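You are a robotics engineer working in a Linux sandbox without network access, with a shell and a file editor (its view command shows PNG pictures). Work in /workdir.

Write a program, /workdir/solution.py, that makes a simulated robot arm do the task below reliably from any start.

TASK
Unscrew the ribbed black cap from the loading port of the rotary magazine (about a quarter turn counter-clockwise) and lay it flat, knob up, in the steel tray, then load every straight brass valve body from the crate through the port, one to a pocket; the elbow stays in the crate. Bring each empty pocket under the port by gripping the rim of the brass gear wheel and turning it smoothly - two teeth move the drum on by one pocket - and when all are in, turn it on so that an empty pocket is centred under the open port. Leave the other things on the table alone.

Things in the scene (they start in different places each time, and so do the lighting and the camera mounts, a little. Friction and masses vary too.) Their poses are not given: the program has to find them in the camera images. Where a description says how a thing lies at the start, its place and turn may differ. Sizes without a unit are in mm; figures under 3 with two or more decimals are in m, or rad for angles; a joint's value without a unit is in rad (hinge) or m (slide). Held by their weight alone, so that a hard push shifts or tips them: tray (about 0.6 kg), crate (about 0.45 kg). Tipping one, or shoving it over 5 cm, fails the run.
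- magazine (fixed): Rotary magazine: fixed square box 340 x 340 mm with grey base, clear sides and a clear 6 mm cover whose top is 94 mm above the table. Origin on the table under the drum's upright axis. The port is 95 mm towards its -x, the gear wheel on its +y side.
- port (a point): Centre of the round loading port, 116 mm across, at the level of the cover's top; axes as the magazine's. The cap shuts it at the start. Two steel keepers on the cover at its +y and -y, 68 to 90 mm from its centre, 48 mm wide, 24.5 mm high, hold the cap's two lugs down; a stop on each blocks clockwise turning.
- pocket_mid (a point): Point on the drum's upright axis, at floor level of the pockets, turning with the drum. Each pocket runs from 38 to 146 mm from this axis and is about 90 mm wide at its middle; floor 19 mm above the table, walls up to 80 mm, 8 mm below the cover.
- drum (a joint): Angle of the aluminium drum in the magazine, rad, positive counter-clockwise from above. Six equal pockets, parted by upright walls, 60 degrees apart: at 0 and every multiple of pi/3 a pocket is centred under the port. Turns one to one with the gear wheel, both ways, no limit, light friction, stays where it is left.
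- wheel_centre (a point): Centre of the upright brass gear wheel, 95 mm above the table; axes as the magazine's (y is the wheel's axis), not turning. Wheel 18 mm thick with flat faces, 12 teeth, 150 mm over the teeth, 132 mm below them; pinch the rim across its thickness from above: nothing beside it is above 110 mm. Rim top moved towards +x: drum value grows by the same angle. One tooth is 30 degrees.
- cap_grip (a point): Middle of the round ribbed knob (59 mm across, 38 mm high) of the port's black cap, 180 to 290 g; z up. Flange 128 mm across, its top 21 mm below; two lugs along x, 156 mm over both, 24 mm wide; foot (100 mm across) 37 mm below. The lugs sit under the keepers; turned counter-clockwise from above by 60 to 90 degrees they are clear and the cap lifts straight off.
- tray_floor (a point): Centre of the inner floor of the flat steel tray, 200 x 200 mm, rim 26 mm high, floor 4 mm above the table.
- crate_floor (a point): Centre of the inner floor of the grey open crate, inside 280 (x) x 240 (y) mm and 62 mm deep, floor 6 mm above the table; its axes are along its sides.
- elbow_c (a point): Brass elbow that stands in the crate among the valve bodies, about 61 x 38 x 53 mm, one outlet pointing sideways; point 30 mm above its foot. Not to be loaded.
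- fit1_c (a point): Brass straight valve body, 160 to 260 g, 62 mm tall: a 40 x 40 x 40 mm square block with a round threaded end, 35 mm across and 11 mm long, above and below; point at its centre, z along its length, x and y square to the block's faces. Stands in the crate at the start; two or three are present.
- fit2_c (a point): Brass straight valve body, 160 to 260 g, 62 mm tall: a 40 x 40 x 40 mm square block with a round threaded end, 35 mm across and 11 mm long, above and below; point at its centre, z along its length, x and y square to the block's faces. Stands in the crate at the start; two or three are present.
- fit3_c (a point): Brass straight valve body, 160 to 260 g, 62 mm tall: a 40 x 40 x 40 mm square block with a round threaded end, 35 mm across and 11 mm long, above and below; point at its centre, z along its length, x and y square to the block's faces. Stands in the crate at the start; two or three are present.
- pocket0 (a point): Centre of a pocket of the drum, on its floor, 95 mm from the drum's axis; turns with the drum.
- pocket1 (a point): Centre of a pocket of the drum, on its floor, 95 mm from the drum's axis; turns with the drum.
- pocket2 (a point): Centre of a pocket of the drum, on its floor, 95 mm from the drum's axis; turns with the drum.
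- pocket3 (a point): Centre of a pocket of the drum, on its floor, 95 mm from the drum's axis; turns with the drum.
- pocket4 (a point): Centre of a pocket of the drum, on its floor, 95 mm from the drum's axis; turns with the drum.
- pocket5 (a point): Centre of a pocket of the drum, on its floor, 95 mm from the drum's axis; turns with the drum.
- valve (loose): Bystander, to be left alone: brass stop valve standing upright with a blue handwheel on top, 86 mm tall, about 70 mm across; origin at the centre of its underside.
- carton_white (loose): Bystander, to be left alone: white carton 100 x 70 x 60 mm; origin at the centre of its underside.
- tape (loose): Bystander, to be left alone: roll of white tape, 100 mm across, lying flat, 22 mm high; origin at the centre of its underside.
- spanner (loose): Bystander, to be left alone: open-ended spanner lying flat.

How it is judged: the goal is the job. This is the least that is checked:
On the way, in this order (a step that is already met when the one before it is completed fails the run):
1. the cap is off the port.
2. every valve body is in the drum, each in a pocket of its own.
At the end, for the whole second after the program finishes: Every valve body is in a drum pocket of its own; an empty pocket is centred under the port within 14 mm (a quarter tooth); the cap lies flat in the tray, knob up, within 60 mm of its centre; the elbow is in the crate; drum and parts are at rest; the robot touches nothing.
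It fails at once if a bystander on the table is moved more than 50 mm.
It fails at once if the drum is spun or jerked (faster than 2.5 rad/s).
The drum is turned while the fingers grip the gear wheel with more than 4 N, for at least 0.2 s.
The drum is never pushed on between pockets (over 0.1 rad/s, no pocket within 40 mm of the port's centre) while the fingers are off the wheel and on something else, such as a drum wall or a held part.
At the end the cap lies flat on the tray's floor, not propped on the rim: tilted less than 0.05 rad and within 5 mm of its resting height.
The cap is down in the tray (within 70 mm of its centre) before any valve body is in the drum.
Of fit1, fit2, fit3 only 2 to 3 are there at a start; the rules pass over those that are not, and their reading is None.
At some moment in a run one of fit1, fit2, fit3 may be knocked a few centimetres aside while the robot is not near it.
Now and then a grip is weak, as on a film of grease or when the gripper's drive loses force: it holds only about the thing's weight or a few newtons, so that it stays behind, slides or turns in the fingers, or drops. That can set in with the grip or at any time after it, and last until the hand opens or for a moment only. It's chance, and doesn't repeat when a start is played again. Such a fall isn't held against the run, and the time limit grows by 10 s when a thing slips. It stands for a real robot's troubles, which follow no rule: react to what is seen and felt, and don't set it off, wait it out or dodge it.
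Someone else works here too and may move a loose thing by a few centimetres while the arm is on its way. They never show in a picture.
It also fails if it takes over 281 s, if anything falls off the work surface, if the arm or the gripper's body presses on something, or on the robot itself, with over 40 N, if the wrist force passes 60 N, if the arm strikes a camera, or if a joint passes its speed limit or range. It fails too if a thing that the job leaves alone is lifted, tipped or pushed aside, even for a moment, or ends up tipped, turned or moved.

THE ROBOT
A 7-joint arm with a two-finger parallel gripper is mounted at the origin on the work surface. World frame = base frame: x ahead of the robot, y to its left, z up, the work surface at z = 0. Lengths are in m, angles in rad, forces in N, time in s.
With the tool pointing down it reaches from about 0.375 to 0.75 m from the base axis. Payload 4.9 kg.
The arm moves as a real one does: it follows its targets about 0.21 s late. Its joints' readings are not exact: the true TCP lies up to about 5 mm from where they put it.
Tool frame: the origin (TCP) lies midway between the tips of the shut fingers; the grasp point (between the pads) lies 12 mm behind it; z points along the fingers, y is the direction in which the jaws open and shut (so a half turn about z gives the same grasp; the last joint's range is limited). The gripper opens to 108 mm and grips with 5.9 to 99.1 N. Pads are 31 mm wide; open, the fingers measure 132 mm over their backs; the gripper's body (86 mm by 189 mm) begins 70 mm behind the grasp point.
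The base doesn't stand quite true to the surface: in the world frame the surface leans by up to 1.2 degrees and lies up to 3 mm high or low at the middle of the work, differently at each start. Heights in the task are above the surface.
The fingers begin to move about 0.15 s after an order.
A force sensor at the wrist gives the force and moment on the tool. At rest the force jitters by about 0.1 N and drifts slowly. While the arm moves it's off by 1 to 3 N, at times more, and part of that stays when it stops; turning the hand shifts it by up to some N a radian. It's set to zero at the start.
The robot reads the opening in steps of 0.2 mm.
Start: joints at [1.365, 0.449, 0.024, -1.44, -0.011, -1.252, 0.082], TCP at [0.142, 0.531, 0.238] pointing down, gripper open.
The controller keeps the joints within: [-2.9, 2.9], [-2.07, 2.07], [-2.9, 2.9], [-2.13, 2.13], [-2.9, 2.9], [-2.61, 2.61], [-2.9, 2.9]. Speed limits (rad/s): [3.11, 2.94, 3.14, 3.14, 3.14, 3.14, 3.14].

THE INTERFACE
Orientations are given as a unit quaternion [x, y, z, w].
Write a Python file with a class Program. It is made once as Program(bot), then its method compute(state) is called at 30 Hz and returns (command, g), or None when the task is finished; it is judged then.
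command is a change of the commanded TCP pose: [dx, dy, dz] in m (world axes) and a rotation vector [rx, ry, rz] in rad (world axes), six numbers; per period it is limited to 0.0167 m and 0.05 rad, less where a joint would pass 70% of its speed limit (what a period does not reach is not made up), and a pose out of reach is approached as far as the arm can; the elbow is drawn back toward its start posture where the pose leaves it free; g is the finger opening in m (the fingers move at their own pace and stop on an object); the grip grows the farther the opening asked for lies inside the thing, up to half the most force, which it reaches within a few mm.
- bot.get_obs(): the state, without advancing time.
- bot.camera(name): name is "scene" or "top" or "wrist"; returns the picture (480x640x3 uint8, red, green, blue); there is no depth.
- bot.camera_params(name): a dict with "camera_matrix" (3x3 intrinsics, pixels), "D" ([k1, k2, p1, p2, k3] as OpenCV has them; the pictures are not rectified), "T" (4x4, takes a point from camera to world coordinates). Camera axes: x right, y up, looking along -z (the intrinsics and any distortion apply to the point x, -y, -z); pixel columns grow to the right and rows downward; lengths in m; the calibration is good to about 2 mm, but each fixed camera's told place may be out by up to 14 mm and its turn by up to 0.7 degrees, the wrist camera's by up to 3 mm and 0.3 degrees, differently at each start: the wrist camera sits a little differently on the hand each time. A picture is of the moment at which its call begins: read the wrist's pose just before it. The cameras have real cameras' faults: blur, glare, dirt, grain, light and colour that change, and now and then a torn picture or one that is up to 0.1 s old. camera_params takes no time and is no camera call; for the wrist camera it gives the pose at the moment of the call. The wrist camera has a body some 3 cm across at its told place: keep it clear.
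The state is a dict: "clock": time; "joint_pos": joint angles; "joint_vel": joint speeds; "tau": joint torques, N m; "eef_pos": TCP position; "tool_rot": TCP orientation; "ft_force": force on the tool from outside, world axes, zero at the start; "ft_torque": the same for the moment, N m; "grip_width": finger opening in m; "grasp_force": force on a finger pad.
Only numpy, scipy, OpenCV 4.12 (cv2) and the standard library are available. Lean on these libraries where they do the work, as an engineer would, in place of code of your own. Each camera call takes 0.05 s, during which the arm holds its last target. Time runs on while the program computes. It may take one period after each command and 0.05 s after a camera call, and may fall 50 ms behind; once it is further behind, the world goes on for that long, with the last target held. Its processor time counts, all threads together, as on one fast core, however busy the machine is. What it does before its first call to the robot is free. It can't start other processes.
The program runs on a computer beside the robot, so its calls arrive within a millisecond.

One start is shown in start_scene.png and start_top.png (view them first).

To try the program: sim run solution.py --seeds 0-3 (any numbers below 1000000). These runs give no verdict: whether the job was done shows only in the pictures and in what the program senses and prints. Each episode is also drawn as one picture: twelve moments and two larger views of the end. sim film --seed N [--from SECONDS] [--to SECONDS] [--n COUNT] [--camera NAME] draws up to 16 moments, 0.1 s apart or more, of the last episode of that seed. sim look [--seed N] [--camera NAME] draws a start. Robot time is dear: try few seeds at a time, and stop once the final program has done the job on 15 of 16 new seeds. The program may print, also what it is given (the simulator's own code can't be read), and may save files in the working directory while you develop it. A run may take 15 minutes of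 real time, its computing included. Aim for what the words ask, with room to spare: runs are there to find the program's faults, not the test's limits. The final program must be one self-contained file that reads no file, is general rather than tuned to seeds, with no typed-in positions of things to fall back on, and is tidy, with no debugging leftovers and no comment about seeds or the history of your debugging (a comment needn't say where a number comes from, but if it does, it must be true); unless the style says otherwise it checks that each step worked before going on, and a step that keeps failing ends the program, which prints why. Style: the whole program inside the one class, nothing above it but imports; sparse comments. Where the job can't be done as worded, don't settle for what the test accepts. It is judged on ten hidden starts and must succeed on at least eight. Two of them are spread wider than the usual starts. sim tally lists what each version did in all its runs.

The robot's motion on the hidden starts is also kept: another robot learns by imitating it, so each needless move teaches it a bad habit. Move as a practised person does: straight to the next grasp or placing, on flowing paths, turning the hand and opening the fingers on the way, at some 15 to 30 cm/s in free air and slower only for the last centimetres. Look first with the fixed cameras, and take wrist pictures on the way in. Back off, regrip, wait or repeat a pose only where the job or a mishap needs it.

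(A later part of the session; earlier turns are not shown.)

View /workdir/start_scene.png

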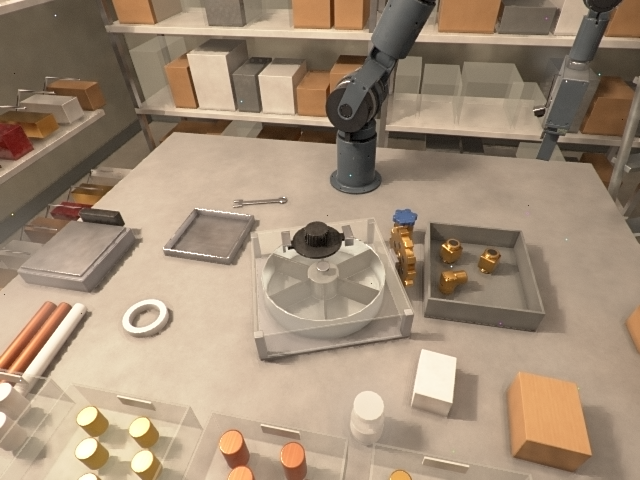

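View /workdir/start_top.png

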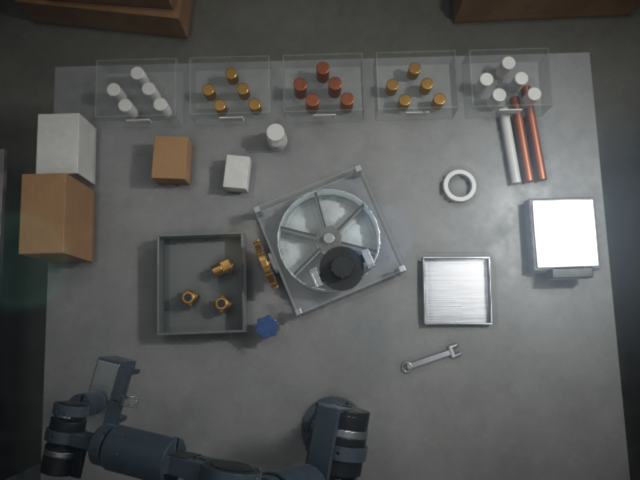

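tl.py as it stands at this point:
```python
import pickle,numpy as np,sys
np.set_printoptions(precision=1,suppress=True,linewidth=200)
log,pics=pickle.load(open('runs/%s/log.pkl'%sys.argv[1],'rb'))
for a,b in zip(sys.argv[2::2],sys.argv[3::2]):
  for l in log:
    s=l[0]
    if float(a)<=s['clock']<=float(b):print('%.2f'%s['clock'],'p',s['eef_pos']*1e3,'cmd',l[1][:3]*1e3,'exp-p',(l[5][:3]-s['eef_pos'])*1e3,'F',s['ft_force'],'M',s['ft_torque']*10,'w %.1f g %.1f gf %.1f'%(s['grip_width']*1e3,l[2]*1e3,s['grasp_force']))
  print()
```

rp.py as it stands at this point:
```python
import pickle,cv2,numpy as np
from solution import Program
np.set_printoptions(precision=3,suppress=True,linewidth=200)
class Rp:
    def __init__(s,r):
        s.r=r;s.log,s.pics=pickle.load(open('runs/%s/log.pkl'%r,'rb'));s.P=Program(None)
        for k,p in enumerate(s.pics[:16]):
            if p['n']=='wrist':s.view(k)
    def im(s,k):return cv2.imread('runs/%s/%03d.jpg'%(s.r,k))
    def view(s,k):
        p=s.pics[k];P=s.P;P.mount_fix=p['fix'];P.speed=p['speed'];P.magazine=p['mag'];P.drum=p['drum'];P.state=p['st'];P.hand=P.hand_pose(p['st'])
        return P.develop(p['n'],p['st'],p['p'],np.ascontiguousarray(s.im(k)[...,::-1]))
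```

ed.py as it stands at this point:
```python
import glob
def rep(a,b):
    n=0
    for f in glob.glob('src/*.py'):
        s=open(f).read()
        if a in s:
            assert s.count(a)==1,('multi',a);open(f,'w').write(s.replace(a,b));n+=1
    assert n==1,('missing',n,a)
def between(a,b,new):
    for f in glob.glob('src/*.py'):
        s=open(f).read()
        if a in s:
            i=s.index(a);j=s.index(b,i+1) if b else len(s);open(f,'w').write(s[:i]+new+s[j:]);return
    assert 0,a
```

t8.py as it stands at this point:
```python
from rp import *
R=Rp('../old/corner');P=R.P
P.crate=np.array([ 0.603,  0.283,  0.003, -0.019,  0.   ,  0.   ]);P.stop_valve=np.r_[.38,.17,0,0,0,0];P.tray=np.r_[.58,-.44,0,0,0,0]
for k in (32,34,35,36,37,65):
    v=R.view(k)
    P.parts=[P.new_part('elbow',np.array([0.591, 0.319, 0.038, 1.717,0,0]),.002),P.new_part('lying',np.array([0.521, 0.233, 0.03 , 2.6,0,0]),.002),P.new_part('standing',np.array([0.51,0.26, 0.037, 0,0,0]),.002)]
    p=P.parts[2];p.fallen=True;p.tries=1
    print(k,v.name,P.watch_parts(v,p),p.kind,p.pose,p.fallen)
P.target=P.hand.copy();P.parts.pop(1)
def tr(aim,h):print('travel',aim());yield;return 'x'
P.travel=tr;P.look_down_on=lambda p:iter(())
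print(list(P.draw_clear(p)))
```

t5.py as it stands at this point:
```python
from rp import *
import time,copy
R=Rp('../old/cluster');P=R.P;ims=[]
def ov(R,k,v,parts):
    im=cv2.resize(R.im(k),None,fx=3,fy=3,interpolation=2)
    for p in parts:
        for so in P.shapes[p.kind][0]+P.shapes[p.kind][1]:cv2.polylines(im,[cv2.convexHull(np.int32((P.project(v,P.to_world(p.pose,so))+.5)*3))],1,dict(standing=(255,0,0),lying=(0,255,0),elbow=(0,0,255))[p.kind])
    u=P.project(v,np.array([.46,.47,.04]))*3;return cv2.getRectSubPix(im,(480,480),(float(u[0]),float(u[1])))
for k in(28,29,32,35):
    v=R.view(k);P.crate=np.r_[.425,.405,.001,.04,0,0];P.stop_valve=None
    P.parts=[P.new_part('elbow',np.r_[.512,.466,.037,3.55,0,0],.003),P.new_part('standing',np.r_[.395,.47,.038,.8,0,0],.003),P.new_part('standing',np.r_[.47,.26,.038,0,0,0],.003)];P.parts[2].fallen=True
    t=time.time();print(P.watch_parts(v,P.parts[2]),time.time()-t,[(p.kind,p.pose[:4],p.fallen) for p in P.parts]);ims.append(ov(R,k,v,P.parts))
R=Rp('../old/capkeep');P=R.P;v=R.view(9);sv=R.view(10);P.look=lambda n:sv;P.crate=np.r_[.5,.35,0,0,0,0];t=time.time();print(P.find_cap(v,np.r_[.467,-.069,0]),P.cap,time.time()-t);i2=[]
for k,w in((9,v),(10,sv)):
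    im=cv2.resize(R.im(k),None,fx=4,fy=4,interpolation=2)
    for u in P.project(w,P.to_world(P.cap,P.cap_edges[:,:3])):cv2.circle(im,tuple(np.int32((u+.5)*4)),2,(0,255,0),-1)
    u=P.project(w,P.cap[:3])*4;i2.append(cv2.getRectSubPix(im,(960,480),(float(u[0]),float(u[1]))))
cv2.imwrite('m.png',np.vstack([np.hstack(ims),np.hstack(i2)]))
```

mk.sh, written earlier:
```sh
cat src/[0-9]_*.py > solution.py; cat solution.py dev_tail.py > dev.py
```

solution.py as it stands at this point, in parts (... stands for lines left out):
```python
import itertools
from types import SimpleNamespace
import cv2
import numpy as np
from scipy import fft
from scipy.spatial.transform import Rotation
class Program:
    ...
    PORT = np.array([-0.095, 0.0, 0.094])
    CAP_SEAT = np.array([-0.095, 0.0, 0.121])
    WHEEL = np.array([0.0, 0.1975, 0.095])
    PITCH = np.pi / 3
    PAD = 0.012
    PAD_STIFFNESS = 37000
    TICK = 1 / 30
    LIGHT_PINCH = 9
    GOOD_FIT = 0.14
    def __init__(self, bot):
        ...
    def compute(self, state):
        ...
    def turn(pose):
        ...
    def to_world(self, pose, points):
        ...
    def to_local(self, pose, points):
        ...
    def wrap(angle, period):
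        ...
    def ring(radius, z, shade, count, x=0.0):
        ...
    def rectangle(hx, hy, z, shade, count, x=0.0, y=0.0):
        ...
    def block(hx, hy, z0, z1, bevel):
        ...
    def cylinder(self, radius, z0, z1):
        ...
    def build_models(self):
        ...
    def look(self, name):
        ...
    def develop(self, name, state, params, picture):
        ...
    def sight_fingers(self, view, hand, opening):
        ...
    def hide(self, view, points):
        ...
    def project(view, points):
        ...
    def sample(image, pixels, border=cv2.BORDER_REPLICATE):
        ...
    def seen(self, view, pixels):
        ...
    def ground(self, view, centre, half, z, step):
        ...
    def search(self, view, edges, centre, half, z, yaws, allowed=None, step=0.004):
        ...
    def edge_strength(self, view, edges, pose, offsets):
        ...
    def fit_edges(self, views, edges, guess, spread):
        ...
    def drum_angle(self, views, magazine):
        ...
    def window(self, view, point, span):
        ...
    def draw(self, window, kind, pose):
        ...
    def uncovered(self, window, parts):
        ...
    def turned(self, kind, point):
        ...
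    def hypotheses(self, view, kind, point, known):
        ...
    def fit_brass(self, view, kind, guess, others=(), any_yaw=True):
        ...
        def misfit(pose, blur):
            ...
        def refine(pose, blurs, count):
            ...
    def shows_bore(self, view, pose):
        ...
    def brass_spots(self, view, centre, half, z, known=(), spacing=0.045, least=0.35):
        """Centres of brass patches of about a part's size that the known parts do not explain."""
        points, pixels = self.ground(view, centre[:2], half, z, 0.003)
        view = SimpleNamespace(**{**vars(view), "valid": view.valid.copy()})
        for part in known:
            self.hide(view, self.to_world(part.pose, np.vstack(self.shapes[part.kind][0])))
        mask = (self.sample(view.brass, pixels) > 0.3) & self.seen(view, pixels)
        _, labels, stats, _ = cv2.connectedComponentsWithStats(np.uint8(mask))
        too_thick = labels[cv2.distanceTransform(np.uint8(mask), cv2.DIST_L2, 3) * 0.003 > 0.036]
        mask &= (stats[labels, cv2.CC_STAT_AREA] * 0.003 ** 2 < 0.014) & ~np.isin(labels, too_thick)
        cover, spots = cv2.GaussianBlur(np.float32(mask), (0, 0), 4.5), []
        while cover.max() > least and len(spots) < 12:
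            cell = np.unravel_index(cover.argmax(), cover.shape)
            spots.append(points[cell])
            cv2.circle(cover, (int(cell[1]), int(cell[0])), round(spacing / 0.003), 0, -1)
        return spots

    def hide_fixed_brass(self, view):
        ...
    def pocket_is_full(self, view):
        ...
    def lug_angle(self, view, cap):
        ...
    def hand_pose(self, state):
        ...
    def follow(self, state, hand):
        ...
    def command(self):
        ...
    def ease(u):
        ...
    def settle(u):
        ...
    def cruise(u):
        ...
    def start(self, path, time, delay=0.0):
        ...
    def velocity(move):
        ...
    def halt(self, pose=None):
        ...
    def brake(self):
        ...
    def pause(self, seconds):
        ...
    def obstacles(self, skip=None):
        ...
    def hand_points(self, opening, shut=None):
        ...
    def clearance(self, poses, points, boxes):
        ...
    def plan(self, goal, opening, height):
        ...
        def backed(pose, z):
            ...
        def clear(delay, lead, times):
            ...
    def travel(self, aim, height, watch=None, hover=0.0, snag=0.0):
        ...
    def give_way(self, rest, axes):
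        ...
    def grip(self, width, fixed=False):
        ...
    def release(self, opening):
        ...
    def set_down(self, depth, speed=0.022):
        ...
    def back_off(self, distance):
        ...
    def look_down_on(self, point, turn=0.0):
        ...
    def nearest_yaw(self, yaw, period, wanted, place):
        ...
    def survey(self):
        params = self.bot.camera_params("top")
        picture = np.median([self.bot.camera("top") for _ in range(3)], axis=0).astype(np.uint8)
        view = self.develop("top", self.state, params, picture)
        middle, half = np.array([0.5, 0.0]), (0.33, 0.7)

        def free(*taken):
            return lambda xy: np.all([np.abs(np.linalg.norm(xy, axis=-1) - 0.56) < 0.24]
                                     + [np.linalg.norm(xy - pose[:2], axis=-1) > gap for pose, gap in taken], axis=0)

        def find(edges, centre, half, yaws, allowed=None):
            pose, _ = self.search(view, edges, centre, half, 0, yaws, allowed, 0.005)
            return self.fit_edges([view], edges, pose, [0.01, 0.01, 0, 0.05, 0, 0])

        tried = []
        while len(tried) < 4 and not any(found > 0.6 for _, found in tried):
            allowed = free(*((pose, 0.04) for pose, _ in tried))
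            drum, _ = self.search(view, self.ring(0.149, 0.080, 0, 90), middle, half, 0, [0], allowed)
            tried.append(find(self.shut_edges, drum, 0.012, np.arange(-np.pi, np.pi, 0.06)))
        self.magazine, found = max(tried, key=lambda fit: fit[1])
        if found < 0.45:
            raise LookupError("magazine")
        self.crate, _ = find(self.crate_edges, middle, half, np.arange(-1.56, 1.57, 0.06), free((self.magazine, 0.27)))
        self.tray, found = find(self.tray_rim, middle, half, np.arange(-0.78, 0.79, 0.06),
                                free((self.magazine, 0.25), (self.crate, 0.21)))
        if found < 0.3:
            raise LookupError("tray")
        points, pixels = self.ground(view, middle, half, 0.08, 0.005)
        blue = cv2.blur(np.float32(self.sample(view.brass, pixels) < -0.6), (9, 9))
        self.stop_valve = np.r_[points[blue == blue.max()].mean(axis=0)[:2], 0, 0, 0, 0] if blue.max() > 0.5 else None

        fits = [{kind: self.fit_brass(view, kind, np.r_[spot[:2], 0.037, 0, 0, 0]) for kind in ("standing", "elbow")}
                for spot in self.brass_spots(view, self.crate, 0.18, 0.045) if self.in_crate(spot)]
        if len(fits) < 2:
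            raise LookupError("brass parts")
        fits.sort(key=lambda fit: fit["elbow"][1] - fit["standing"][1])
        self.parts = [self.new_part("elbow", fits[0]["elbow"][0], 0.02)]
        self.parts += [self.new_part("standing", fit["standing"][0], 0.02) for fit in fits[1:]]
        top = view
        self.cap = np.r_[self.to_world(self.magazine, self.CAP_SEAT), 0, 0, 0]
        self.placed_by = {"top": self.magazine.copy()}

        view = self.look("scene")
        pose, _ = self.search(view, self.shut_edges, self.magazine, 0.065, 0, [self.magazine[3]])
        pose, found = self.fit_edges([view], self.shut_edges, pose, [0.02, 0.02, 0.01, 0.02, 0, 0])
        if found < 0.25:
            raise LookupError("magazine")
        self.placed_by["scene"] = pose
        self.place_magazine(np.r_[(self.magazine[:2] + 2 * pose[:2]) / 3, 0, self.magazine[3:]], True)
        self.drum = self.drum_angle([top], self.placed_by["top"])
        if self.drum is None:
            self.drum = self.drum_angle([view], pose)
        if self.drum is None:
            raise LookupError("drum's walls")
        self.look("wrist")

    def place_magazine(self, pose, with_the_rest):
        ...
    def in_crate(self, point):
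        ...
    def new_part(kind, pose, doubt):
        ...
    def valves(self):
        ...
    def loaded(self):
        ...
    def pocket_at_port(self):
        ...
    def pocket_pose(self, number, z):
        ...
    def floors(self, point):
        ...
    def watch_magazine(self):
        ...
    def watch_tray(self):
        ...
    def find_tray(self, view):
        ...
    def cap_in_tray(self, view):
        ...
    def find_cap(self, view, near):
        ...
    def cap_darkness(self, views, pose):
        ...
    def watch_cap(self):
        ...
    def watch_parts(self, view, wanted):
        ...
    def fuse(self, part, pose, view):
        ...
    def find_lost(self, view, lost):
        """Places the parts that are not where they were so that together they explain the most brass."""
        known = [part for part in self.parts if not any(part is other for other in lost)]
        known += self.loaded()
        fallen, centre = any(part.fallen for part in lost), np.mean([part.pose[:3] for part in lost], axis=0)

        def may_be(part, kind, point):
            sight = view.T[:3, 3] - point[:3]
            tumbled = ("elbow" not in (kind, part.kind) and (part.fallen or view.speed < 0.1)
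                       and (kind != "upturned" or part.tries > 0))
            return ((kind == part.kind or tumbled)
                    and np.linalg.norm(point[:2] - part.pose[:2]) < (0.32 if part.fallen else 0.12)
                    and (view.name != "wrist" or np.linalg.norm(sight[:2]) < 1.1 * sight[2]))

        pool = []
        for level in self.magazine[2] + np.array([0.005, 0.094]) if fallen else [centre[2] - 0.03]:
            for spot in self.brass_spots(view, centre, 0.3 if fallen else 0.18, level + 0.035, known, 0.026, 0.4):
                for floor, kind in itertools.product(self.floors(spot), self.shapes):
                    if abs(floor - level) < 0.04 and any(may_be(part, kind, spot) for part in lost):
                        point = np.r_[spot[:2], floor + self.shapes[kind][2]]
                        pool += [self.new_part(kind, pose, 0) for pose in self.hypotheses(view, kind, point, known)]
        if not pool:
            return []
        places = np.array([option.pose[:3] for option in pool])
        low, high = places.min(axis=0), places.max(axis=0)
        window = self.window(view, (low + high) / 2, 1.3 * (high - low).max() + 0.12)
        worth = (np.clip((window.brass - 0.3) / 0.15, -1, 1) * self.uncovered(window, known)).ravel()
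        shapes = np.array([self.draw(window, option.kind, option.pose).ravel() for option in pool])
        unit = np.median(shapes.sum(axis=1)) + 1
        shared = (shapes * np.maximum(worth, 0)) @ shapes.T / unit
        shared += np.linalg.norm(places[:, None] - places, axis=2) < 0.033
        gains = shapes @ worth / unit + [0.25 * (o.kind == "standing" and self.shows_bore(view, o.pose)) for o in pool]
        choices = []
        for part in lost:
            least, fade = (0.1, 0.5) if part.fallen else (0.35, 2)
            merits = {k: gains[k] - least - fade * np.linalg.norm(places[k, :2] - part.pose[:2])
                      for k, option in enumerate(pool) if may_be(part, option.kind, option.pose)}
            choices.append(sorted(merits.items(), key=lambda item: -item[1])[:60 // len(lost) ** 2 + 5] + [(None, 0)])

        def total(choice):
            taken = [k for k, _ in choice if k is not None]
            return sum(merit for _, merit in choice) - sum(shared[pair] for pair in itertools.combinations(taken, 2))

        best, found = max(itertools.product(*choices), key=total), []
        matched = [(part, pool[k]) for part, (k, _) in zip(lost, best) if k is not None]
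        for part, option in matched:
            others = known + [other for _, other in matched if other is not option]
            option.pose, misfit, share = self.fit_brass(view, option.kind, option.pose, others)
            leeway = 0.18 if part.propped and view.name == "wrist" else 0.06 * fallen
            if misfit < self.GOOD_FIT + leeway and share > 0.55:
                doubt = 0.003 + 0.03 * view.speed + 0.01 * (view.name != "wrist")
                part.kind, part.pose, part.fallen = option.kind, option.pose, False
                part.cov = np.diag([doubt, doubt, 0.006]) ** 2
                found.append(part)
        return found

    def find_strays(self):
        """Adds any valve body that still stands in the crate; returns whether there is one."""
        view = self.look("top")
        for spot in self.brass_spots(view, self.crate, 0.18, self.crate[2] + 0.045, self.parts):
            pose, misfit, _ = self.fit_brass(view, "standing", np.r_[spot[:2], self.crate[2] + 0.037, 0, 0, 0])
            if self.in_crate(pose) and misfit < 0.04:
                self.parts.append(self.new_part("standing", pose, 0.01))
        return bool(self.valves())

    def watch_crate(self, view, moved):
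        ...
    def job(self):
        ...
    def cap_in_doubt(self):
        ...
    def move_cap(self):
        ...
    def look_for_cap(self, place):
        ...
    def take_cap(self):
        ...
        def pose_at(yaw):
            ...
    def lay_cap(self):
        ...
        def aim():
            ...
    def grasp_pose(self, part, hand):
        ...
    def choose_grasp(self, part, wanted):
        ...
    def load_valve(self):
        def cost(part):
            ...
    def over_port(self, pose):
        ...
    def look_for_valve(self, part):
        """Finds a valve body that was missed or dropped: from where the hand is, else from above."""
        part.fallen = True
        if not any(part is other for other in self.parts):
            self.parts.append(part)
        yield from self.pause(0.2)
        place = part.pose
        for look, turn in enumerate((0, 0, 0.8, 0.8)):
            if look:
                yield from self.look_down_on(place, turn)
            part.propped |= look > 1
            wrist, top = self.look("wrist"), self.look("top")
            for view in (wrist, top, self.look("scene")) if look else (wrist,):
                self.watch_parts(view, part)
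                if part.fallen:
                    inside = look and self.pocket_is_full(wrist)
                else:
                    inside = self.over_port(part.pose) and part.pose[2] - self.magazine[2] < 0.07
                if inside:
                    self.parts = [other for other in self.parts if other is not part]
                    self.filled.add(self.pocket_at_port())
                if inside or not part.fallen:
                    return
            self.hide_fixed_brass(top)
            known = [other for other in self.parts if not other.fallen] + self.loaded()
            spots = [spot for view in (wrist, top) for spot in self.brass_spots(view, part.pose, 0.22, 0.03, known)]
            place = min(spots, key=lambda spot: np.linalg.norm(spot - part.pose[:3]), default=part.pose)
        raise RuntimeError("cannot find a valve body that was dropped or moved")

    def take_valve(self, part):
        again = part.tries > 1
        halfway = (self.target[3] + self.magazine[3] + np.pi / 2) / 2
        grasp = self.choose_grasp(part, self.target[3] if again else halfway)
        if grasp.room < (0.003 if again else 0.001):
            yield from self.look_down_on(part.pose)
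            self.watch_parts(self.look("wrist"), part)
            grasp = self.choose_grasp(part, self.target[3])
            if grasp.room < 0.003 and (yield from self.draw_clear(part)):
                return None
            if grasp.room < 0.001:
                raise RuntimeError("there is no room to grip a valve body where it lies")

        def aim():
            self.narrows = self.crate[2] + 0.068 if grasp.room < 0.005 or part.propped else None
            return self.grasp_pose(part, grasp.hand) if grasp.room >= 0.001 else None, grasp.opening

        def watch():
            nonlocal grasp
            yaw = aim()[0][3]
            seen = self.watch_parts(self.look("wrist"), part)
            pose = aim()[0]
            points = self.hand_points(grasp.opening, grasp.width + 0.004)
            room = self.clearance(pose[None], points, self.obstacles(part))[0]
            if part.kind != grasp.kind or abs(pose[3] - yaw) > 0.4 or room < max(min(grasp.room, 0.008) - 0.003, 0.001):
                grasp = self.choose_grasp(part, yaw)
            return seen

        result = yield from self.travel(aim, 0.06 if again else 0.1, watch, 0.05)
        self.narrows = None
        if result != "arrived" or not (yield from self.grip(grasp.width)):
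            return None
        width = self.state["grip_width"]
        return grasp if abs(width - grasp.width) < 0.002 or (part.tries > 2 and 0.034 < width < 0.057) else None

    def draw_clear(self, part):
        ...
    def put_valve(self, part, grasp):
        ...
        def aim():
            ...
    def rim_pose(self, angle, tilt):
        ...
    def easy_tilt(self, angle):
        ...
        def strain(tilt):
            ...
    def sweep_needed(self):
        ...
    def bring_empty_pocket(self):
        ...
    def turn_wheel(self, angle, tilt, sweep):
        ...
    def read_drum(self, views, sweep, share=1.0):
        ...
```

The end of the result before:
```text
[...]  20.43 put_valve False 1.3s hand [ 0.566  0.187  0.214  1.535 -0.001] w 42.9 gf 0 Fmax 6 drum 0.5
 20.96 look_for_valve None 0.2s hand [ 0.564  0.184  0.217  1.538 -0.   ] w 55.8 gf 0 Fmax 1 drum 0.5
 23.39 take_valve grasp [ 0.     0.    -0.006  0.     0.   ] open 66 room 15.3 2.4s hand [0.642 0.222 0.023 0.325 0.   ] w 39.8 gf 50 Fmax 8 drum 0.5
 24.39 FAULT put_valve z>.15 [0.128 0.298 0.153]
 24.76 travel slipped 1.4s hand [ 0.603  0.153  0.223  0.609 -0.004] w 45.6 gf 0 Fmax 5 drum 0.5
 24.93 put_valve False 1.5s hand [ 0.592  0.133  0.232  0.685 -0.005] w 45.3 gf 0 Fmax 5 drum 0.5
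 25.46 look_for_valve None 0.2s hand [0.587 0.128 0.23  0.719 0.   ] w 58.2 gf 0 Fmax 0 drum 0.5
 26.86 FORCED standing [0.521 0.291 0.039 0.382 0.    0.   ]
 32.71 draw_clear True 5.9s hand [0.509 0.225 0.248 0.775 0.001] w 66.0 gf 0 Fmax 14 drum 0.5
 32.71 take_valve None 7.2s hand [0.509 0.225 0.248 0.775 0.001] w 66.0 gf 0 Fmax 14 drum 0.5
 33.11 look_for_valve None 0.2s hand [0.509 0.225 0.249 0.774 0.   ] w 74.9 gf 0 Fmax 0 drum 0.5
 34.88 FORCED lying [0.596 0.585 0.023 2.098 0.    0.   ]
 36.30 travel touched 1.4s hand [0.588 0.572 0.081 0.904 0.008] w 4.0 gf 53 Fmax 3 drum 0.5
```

```bash
cd /workdir && awk '$1>24.9' runs/31569/log.txt | cut -c1-170; python3 tl.py 31569 28.6 31.8 | awk 'NR%3==0' | cut -c1-150; ls runs/31569 | tail -5; sim film --seed 4 --from 24.3 --to 36.3 --n 12 --camera scene
```

```text
 24.93 put_valve False 1.5s hand [ 0.592  0.133  0.232  0.685 -0.005] shift [0. 0. 0.] w 45.3 gf 0 Fmax 5 drum 0.5
 25.26 release None 0.3s hand [0.587 0.128 0.23  0.718 0.   ] shift [0. 0. 0.] w 49.3 gf 0 Fmax 1 drum 0.5
 25.46      . fit_brass 34  elbow (array([0.59 , 0.328, 0.04 , 1.969, 0.   , 0.   ]), 0.006, 1.0)
 25.46      . fit_brass 34  standing (array([0.52 , 0.29 , 0.04 , 0.348, 0.   , 0.   ]), -0.01, 1.0)
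 25.46      . fit_brass 34  upturned (array([0.621, 0.526, 0.034, 0.707, 0.   , 0.   ]), 0.183, 0.951)
 25.46      . find_lost 34   1
 25.46      . watch_parts 34   True
 25.46 look_for_valve None 0.2s hand [0.587 0.128 0.23  0.719 0.   ] shift [0. 0. 0.] w 58.2 gf 0 Fmax 0 drum 0.5
 25.46      . choose_grasp 34   grasp [ 0.     0.    -0.004  0.     0.   ] open 66 room 25.0
 25.46      . choose_grasp 34   grasp [ 0.     0.    -0.004  0.     0.   ] open 66 room 41.0
 26.59 travel arrived 1.1s hand [ 0.494  0.259  0.249  0.723 -0.002] shift [0. 0. 0.] w 66.0 gf 0 Fmax 3 drum 0.5
 26.86      . fit_brass 35  elbow (array([0.591, 0.329, 0.04 , 1.967, 0.   , 0.   ]), 0.016, 1.0)
 26.86      . fit_brass 35  standing (array([0.521, 0.292, 0.039, 0.39 , 0.   , 0.   ]), 0.041, 1.0)
 26.86      . fit_brass 35  upturned (array([0.622, 0.54 , 0.034, 0.454, 0.   , 0.   ]), 0.413, 1.0)
 26.86      . find_lost 35   0
 26.86      . fit_edges 35   (array([ 0.603,  0.278,  0.003, -0.011,  0.   ,  0.   ]), 0.564)
 26.86      . watch_parts 35   True
 26.86 FORCED standing [0.521 0.291 0.039 0.382 0.    0.   ]
 28.11 travel arrived 1.2s hand [0.52  0.291 0.083 0.774 0.001] shift [0. 0. 0.] w 4.0 gf 0 Fmax 2 drum 0.5
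 29.27 set_down True 1.0s hand [ 0.521  0.291  0.072  0.775 -0.   ] shift [0. 0. 0.] w 4.0 gf 4 Fmax 1 drum 0.5
 32.44 travel arrived 1.2s hand [ 0.512  0.227  0.242  0.775 -0.003] shift [0. 0. 0.] w 66.0 gf 0 Fmax 9 drum 0.5
 32.71 draw_clear True 5.9s hand [0.509 0.225 0.248 0.775 0.001] shift [0. 0. 0.] w 66.0 gf 0 Fmax 14 drum 0.5
 32.71 take_valve None 7.2s hand [0.509 0.225 0.248 0.775 0.001] shift [0. 0. 0.] w 66.0 gf 0 Fmax 14 drum 0.5
 32.91 release None 0.2s hand [0.509 0.225 0.249 0.775 0.001] shift [0. 0. 0.] w 68.8 gf 0 Fmax 1 drum 0.5
 33.11      . fit_brass 37  elbow (array([0.592, 0.329, 0.04 , 1.971, 0.   , 0.   ]), 0.014, 1.0)
 33.11      . fit_brass 37  upturned (array([0.621, 0.538, 0.034, 0.471, 0.   , 0.   ]), 0.362, 0.987)
 33.11      . fit_brass 37  lying (array([0.633, 0.536, 0.023, 0.434, 0.   , 0.   ]), 0.061, 0.719)
 33.11      . fit_brass 37  lying (array([0.596, 0.585, 0.023, 2.098, 0.   , 0.   ]), 0.069, 0.861)
 33.11      . find_lost 37   2
 33.11      . watch_parts 37   True
 33.11 look_for_valve None 0.2s hand [0.509 0.225 0.249 0.774 0.   ] shift [0. 0. 0.] w 74.9 gf 0 Fmax 0 drum 0.5
 33.11      . choose_grasp 37   grasp [ 0.     0.    -0.006  1.571  0.   ] open 88 room 11.3
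 33.11      . choose_grasp 37   grasp [ 0.     0.    -0.006  0.     0.   ] open 66 room 21.0
 34.62 travel arrived 1.5s hand [0.499 0.485 0.248 0.779 0.001] shift [0. 0. 0.] w 75.0 gf 0 Fmax 2 drum 0.5
 34.88      . fit_brass 38  elbow (array([0.594, 0.32 , 0.04 , 1.825, 0.   , 0.   ]), 0.221, 0.945)
 34.88      . fit_brass 38  lying (array([0.645, 0.542, 0.023, 0.694, 0.   , 0.   ]), 0.322, 1.0)
 34.88      . fit_brass 38  lying (array([0.612, 0.588, 0.023, 0.485, 0.   , 0.   ]), 0.376, 1.0)
 34.88      . fit_brass 38  elbow (array([0.592, 0.327, 0.039, 5.075, 0.   , 0.   ]), 0.18, 0.933)
 34.88      . find_lost 38   0
 34.88      . watch_parts 38   False
 34.88 FORCED lying [0.596 0.585 0.023 2.098 0.    0.   ]
 36.30 travel touched 1.4s hand [0.588 0.572 0.081 0.904 0.008] shift [0. 0. 0.] w 4.0 gf 53 Fmax 3 drum 0.5
28.68 p [520.9 291.2  76.6] cmd [520.8 291.2  75.5] exp-p [-0.1 -0.   0.7] F [0.1 0.1 0.3] M [-0.1 -0.2 -0. ] w 4.0 g 4.0 gf 0.0
28.77 p [520.9 291.2  75.7] cmd [520.8 291.2  74.7] exp-p [-0.1 -0.   0.8] F [ 0.2  0.3 -0.2] M [-0.  -0.2  0. ] w 4.0 g 4.0 gf 0.0
28.88 p [520.8 291.2  74.9] cmd [520.8 291.2  73.9] exp-p [-0.1 -0.   0.9] F [0.1 0.2 0.2] M [-0.1 -0.2  0. ] w 4.0 g 4.0 gf 0.0
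28.98 p [520.8 291.2  74.1] cmd [520.8 291.2  73.1] exp-p [-0.  -0.   0.9] F [-0.4  0.2 -0.1] M [ 0.1 -0.1 -0.1] w 4.0 g 4.0 gf 0.0
29.07 p [520.8 291.2  73.3] cmd [520.8 291.2  72.3] exp-p [-0.  -0.   0.9] F [0.2 0.4 0.1] M [ 0.1 -0.3  0.1] w 4.0 g 4.0 gf 0.0
29.18 p [520.8 291.2  72.5] cmd [520.8 291.2  71.5] exp-p [-0.  -0.   0.9] F [0.3 0.6 0.2] M [-0.  -0.2 -0. ] w 4.0 g 4.0 gf 0.0
29.27 p [520.9 291.2  71.8] cmd [520.9 291.2  72.3] exp-p [-0.1 -0.   0.8] F [-0.4  0.3  8.8] M [-0.3  2.5 -0. ] w 4.0 g 4.0 gf 4.4
29.38 p [520.8 291.2  71.7] cmd [520.9 291.2  72.3] exp-p [-0.1  0.   0.1] F [-1.4  0.5 11.5] M [ 0.3  4.4 -0.1] w 4.0 g 4.0 gf 5.8
29.48 p [520.8 291.2  71.8] cmd [520.9 291.2  72.4] exp-p [-0.   0.   0.3] F [-0.9  0.6  8.4] M [ 0.5  2.7 -0.1] w 4.0 g 4.0 gf 4.4
29.57 p [520.8 291.2  71.8] cmd [520.9 291.2  72.4] exp-p [0.  0.  0.4] F [-0.3  0.4  6.1] M [0.8 1.  0. ] w 4.0 g 4.0 gf 3.2
29.68 p [520.8 291.2  71.8] cmd [520.9 291.2  72.4] exp-p [0.1 0.  0.5] F [0.1 1.1 5.7] M [ 1.1  0.5 -0.1] w 4.0 g 4.0 gf 3.0
29.77 p [520.8 291.2  71.8] cmd [521.  290.9  72.4] exp-p [0.  0.  0.6] F [-0.2  0.7  5.7] M [ 1.   0.6 -0. ] w 4.0 g 4.0 gf 3.0
29.88 p [520.8 291.2  71.8] cmd [521.5 289.7  72.4] exp-p [ 0.1 -0.   0.6] F [-0.1  0.8  5.8] M [ 1.7  1.  -0. ] w 4.0 g 4.0 gf 3.1
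29.98 p [520.8 291.1  71.8] cmd [522.5 287.4  72.4] exp-p [ 0.2 -0.3  0.6] F [-0.   1.8  6.1] M [ 3.6  1.3 -0.2] w 4.0 g 4.0 gf 3.1
30.07 p [521.  290.8  71.8] cmd [523.8 284.   72.4] exp-p [ 0.5 -1.1  0.6] F [-0.7  2.6  6.3] M [ 4.8  2.6 -0.1] w 4.0 g 4.0 gf 3.3
30.18 p [521.9 289.2  71.8] cmd [525.4 280.3  72.4] exp-p [ 0.4 -1.5  0.6] F [-0.9  2.1  5.6] M [ 4.   2.6 -0.1] w 4.0 g 4.0 gf 2.8
30.27 p [523.4 286.4  71.8] cmd [526.9 276.6  72.4] exp-p [ 0.1 -1.7  0.6] F [-1.2  3.3 10.1] M [ 6.   3.5 -0.1] w 4.0 g 4.0 gf 5.1
30.38 p [525.  283.4  71.7] cmd [528.4 272.9  72.4] exp-p [-0.  -2.   0.6] F [-1.   4.  11.4] M [ 7.1  3.7 -0.1] w 4.0 g 4.0 gf 5.8
30.48 p [526.5 279.8  71.7] cmd [530.  269.2  72.5] exp-p [-0.1 -2.1  0.6] F [-0.8  3.5 10.5] M [ 6.9  3.1 -0.2] w 4.0 g 4.0 gf 5.5
30.57 p [528.  276.1  71.7] cmd [531.5 265.5  72.5] exp-p [-0.1 -2.   0.7] F [-0.6  3.2 11. ] M [ 6.7  3.  -0.2] w 4.0 g 4.0 gf 5.3
30.68 p [529.5 272.3  71.7] cmd [533.1 261.8  72.6] exp-p [-0.1 -1.9  0.7] F [-0.6  3.3 10.2] M [ 6.5  2.8 -0. ] w 4.0 g 4.0 gf 5.1
30.77 p [531.  268.6  71.7] cmd [534.6 258.1  72.6] exp-p [-0.  -1.9  0.8] F [-1.1  2.7 10.1] M [ 6.2  2.7 -0.1] w 4.0 g 4.0 gf 4.9
30.88 p [532.6 264.8  71.7] cmd [536.  254.5  72.7] exp-p [-0.  -1.8  0.8] F [-0.7  2.8  9.3] M [ 6.   2.6 -0.1] w 4.0 g 4.0 gf 4.7
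30.98 p [534.1 261.1  71.7] cmd [537.2 251.8  72.7] exp-p [ 0.  -1.8  0.9] F [-1.1  2.8  8.5] M [ 5.8  2.5 -0.2] w 4.0 g 4.0 gf 4.5
31.07 p [535.5 257.6  71.7] cmd [537.8 250.2  72.7] exp-p [ 0.  -1.7  0.9] F [-0.3  2.8  8.3] M [ 5.6  2.3 -0.1] w 4.0 g 4.0 gf 4.4
31.18 p [536.7 254.7  71.7] cmd [538.1 249.7  72.7] exp-p [ 0.  -1.6  0.9] F [-0.8  2.4  9. ] M [ 5.4  2.3 -0.2] w 4.0 g 4.0 gf 4.4
31.27 p [537.4 252.8  71.7] cmd [538.1 249.7  72.7] exp-p [-0.  -1.6  1. ] F [-0.6  2.3  8.6] M [ 5.5  2.3 -0.1] w 4.0 g 4.0 gf 4.3
31.38 p [537.8 251.8  71.7] cmd [538.1 249.7  76. ] exp-p [-0.  -1.6  1. ] F [-1.   2.5  8.1] M [ 5.3  2.3 -0.2] w 4.0 g 4.0 gf 4.1
31.48 p [537.9 251.2  71.8] cmd [538.  249.6  86.4] exp-p [ 0.1 -1.3  1.4] F [ 0.4  0.4 -0.3] M [ 0.  -0.4 -0. ] w 4.0 g 66.0 gf 0.0
31.57 p [536.6 249.6  74.5] cmd [536.8 248.5 106.9] exp-p [1.5 0.1 2.3] F [-0.4 -0.3 -1.4] M [-0.3  0.   0. ] w 4.0 g 66.0 gf 0.0
31.68 p [536.5 249.   84.4] cmd [533.  245.4 137.4] exp-p [1.3 0.5 1.9] F [-0.9  1.2 -0.1] M [ 0.1 -0.4  0. ] w 6.8 g 66.0 gf 0.0
31.77 p [535.8 247.6 103.1] cmd [528.4 241.4 166.7] exp-p [0.7 0.7 1.3] F [-0.3  0.4 -1.6] M [ 0.2 -0.5  0. ] w 18.3 g 66.0 gf 0.0
036.jpg
037.jpg
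038.jpg
log.pkl
log.txt
picture: /workdir/pics/part_1_4.png
```

```bash
cd /workdir && mv runs/31569 old/carton && cat > t9.py <<'E'
from rp import *
R=Rp('../old/carton');P=R.P;ims=[]
for k in (33,35,36,38):
    v=R.view(k);b=cv2.cvtColor(np.uint8(np.clip(v.brass*300,0,255)),8);b[v.valid<.5,0]=160
    ims.append(np.hstack([R.im(k)[:300],b[:300]]))
cv2.imwrite('m.png',np.vstack(ims))
E
python3 t9.py
```

View /workdir/m.png

View /workdir/pics/part_1_4.png

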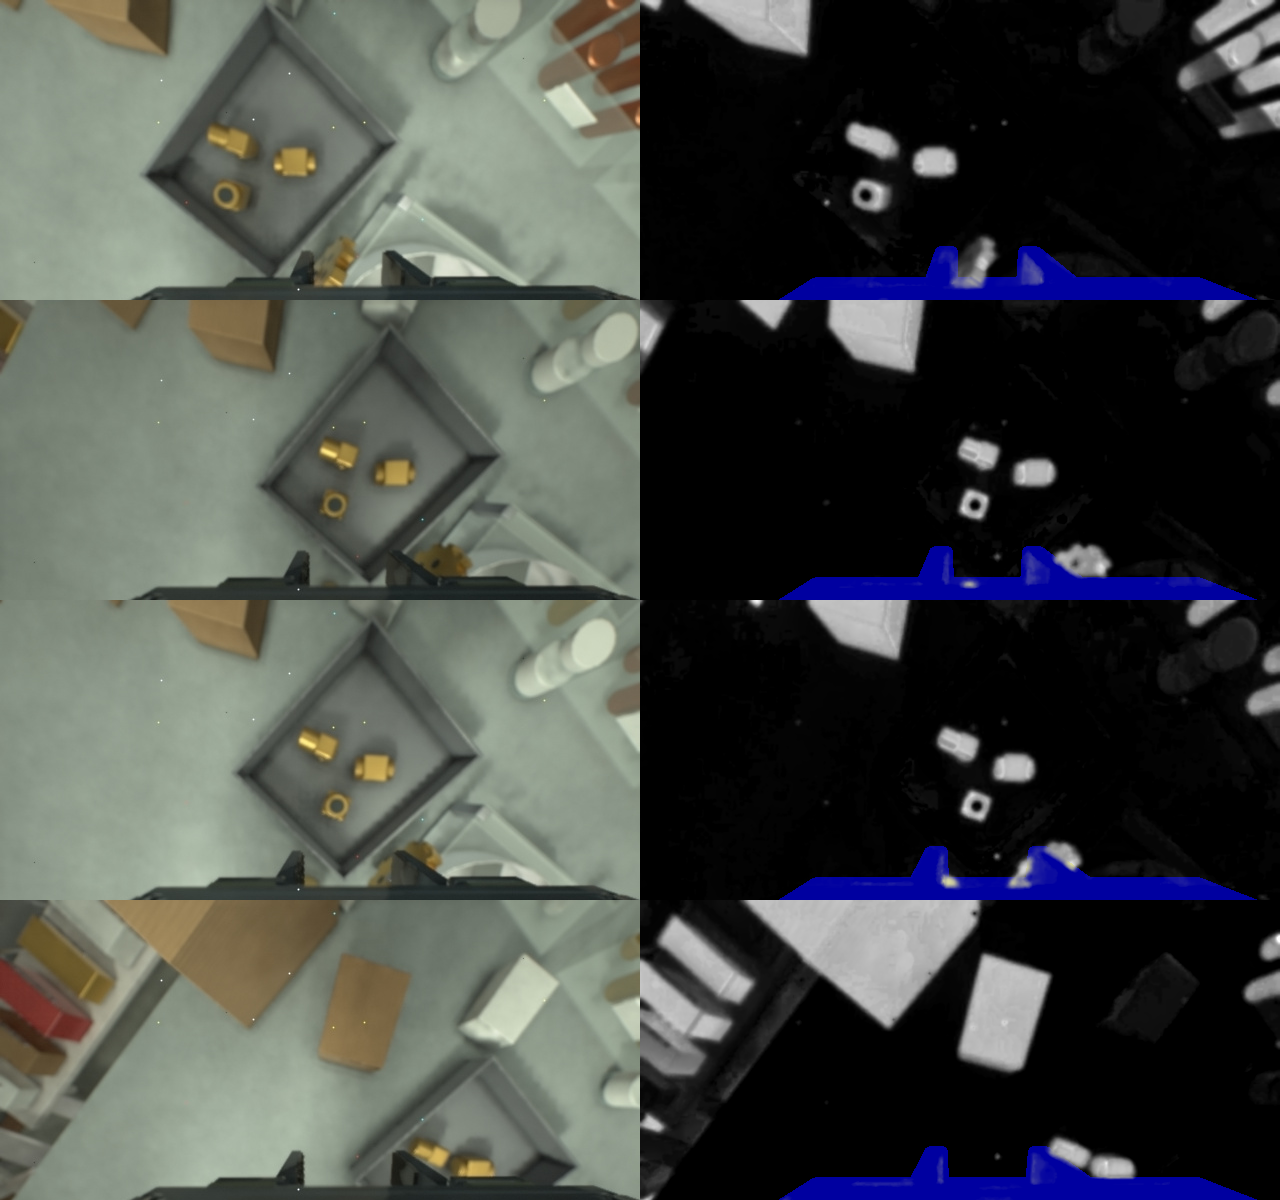

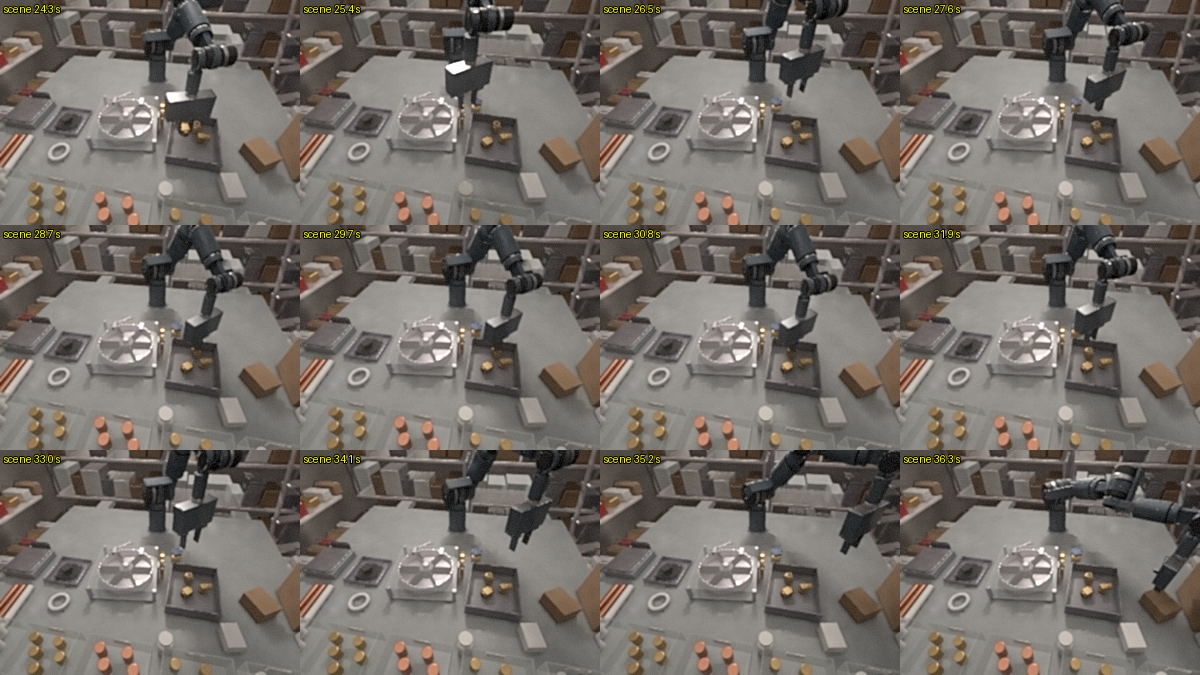

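```bash
cd /workdir && python3 - <<'E'
from ed import *
between('''        mask = (self.sample(view.brass, pixels) > 0.3) & self.seen(view, pixels)
        _, labels''','''        cover, spots =''','''        mask = (self.sample(view.brass, pixels) > 0.3) & (self.sample(view.valid, pixels) > 0.99)
        # Cardboard has the same colour, so patches that are thick, large or run out of the picture are left out.
        _, labels, stats, _ = cv2.connectedComponentsWithStats(np.uint8(mask))
        thick = cv2.distanceTransform(np.uint8(mask), cv2.DIST_L2, 3) * 0.003 > 0.036
        clutter = labels[thick | ~self.seen(view, pixels) & mask | np.pad(np.zeros_like(mask[2:, 2:]), 1, constant_values=1)]
        mask &= (stats[labels, cv2.CC_STAT_AREA] * 0.003 ** 2 < 0.014) & ~np.isin(labels, clutter)
''')
rep('''        thick = cv2.distanceTransform(np.uint8(mask), cv2.DIST_L2, 3) * 0.003 > 0.036
        clutter = labels[thick | ~self.seen(view, pixels) & mask | np.pad(np.zeros_like(mask[2:, 2:]), 1, constant_values=1)]
        mask &= (stats[labels, cv2.CC_STAT_AREA] * 0.003 ** 2 < 0.014) & ~np.isin(labels, clutter)
''','''        thick = cv2.distanceTransform(np.uint8(mask), cv2.DIST_L2, 3) * 0.003 > 0.036
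        inside = np.pad(self.seen(view, pixels)[1:-1, 1:-1], 1)
        mask &= (stats[labels, cv2.CC_STAT_AREA] * 0.003 ** 2 < 0.014) & ~np.isin(labels, labels[thick | ~inside])
''')
rep('''self.brass_spots(view, self.crate, 0.18, 0.045)''','''self.brass_spots(view, self.crate, 0.22, 0.045)''')
rep('''self.brass_spots(view, self.crate, 0.18, self.crate[2]''','''self.brass_spots(view, self.crate, 0.22, self.crate[2]''')
rep('''0.3 if fallen else 0.18, level''','''0.33 if fallen else 0.22, level''')
rep('''self.brass_spots(view, part.pose, 0.22, 0.03, known)''','''self.brass_spots(view, part.pose, 0.26, 0.03, known)''')
rep('''            return ((kind == part.kind or tumbled)
                    and np.linalg.norm(point[:2] - part.pose[:2]) < (0.32 if part.fallen else 0.12)''','''            return ((kind == part.kind or tumbled) and np.linalg.norm(point[:2]) < 0.83
                    and np.linalg.norm(point[:2] - part.pose[:2]) < (0.3 if part.fallen else 0.12)''')
rep('''            self.watch_parts(self.look("wrist"), part)
            grasp = self.choose_grasp(part, self.target[3])
''','''            if not self.watch_parts(self.look("wrist"), part):
                return None
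            grasp = self.choose_grasp(part, self.target[3])
''')
E
sh mk.sh; cat > t9.py <<'E'
from rp import *
import time
R=Rp('../old/carton');P=R.P
P.crate=np.array([ 0.603,  0.283,  0.003, -0.019,  0.   ,  0.   ]);P.stop_valve=np.r_[.38,.17,0,0,0,0];P.tray=np.r_[.58,-.44,0,0,0,0]
for k in (33,34,35,36,37,38):
    v=R.view(k)
    P.parts=[P.new_part('elbow',np.array([0.591, 0.329, 0.04 , 1.967,0,0]),.002),P.new_part('standing',np.array([0.521, 0.292, 0.039, 0.39,0,0]),.002),P.new_part('standing',np.array([0.63,0.22, 0.037, 0,0,0]),.002)]
    p=P.parts[2];p.fallen=True;p.tries=1;t=time.time()
    print(k,v.name,P.watch_parts(v,p),[(p.kind,p.pose[:4],p.fallen) for p in P.parts[1:]],round(time.time()-t,2),P.brass_spots(v,np.r_[.6,.5],.33,.03))
E
python3 t9.py|cut -c1-420; python3 t8.py; python3 t5.py | cut -c1-250;python3 t7.py | grep -c upturned;  python3 t3.py | grep -c True; cat t3.py; awk 'length>120' solution.py
```

```text
33 wrist True [('standing', array([0.52 , 0.291, 0.038, 0.367]), False), ('lying', array([0.625, 0.247, 0.029, 2.32 ]), False)] 0.19 [array([0.624, 0.248, 0.03 ]), array([0.588, 0.338, 0.03 ]), array([0.519, 0.287, 0.03 ]), array([0.57, 0.38, 0.03])]
34 top False [('standing', array([0.521, 0.292, 0.039, 0.39 ]), False), ('standing', array([0.63 , 0.22 , 0.037, 0.   ]), True)] 0.02 [array([0.594, 0.332, 0.03 ]), array([0.522, 0.284, 0.03 ])]
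35 wrist True [('standing', array([0.521, 0.292, 0.039, 0.39 ]), False), ('lying', array([0.626, 0.249, 0.029, 2.288]), False)] 0.21 [array([0.627, 0.248, 0.03 ]), array([0.591, 0.338, 0.03 ]), array([0.519, 0.293, 0.03 ])]
36 wrist True [('standing', array([0.538, 0.252, 0.04 , 0.407]), False), ('lying', array([0.626, 0.249, 0.029, 2.304]), False)] 0.25 [array([0.627, 0.248, 0.03 ]), array([0.588, 0.341, 0.03 ]), array([0.537, 0.251, 0.03 ])]
37 top False [('standing', array([0.521, 0.292, 0.039, 0.39 ]), False), ('standing', array([0.63 , 0.22 , 0.037, 0.   ]), True)] 0.02 []
38 wrist True [('standing', array([0.521, 0.292, 0.039, 0.39 ]), False), ('lying', array([0.624, 0.25 , 0.029, 2.274]), False)] 0.31 [array([0.624, 0.257, 0.03 ]), array([0.594, 0.323, 0.03 ]), array([0.648, 0.218, 0.03 ])]
32 wrist True lying [0.491 0.371 0.029 1.623 0.    0.   ] False
34 wrist True lying [0.492 0.368 0.029 1.612 0.    0.   ] False
35 top False standing [0.51  0.26  0.037 0.    0.    0.   ] True
36 scene False lying [0.482 0.366 0.029 1.611 0.    0.   ] False
37 wrist True lying [0.492 0.369 0.029 1.613 0.    0.   ] False
65 wrist True lying [0.492 0.369 0.029 1.608 0.    0.   ] False
travel (array([0.492, 0.369, 0.058, 0.038, 0.   , 0.   ]), 0.004)
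[None]
True 0.635244607925415 [('elbow', array([0.511, 0.465, 0.037, 3.577]), False), ('standing', array([0.391, 0.498, 0.038, 0.853]), False), ('lying', array([0.44 , 0.47 , 0.027, 2.183]), False)]
True 0.5880804061889648 [('elbow', array([0.512, 0.465, 0.037, 3.585]), False), ('standing', array([0.391, 0.497, 0.038, 0.868]), False), ('lying', array([0.441, 0.47 , 0.027, 2.186]), False)]
True 0.5705430507659912 [('elbow', array([0.512, 0.466, 0.037, 3.569]), False), ('standing', array([0.393, 0.498, 0.038, 0.788]), False), ('lying', array([0.444, 0.471, 0.027, 2.186]), False)]
True 0.7175588607788086 [('elbow', array([0.513, 0.465, 0.037, 3.572]), False), ('standing', array([0.393, 0.498, 0.038, 0.796]), False), ('lying', array([0.443, 0.47 , 0.027, 2.174]), False)]
True [ 0.477 -0.048  0.128  0.     0.148 -0.363] 0.5094835758209229
3
20
import pickle,numpy as np,time,cv2,sys
from solution import Program
np.set_printoptions(precision=3,suppress=True,linewidth=250)
class B:
    def __init__(s,d):s.d=d;s.k=0
    def camera(s,n):s.k+=1;return s.d[n][s.k%3]
    def camera_params(s,n):return s.d[n+'_p']
    def get_obs(s):return s.d['st']
ims=[]
for i in range(20):
    d=pickle.load(open('d/g%03d.pkl'%i,'rb'));P=Program(B(d));P.state=d['st'];t=time.time();sc=[];ss=[]
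    f=P.fit_edges;P.fit_edges=lambda *a:(r:=f(*a),sc.append(r[1]))[0]
    fs=P.search;P.search=lambda *a,**k:(r:=fs(*a,**k),ss.append(r))[0]
    fb=P.fit_brass;ms=[];P.fit_brass=lambda *a:(r:=fb(*a),ms.append(r[1]))[0]
    try:P.survey()
    except LookupError as e:print(i,'FAIL',e,sc,ss);continue
    t=time.time()-t;tr=P.tray.copy();P.load=None
    print(i,'%.2f'%t,np.round(sc,2),np.round([x[1] for x in ss],2),P.magazine[[0,1,3]],tr[[0,1,3]],np.round((P.tray-tr)[:4]*1e3),'%.0f'%np.degrees(P.drum),P.stop_valve is not None,np.round((P.placed_by['top']-P.placed_by['scene'])[:4]*1e3),np.round(ms,2))
    v=P.look('scene');im=cv2.resize(d['scene'][0][...,::-1],None,fx=2,fy=2,interpolation=2)
    for po,c in((tr,(0,0,255)),(P.tray,(0,255,0))):
        for u in P.project(v,P.to_world(po,P.tray_edges[::2,:3])):cv2.circle(im,tuple(np.int32((u+.5)*2)),1,c,-1)
    u=P.project(v,tr[:3])*2;ims.append(cv2.getRectSubPix(im,(380,260),(float(u[0]),float(u[1]))))
ims+=[ims[0]*0]*5
cv2.imwrite('m.png',np.vstack([np.hstack(ims[k:k+5]) for k in range(0,len(ims)-5,5)]))
```

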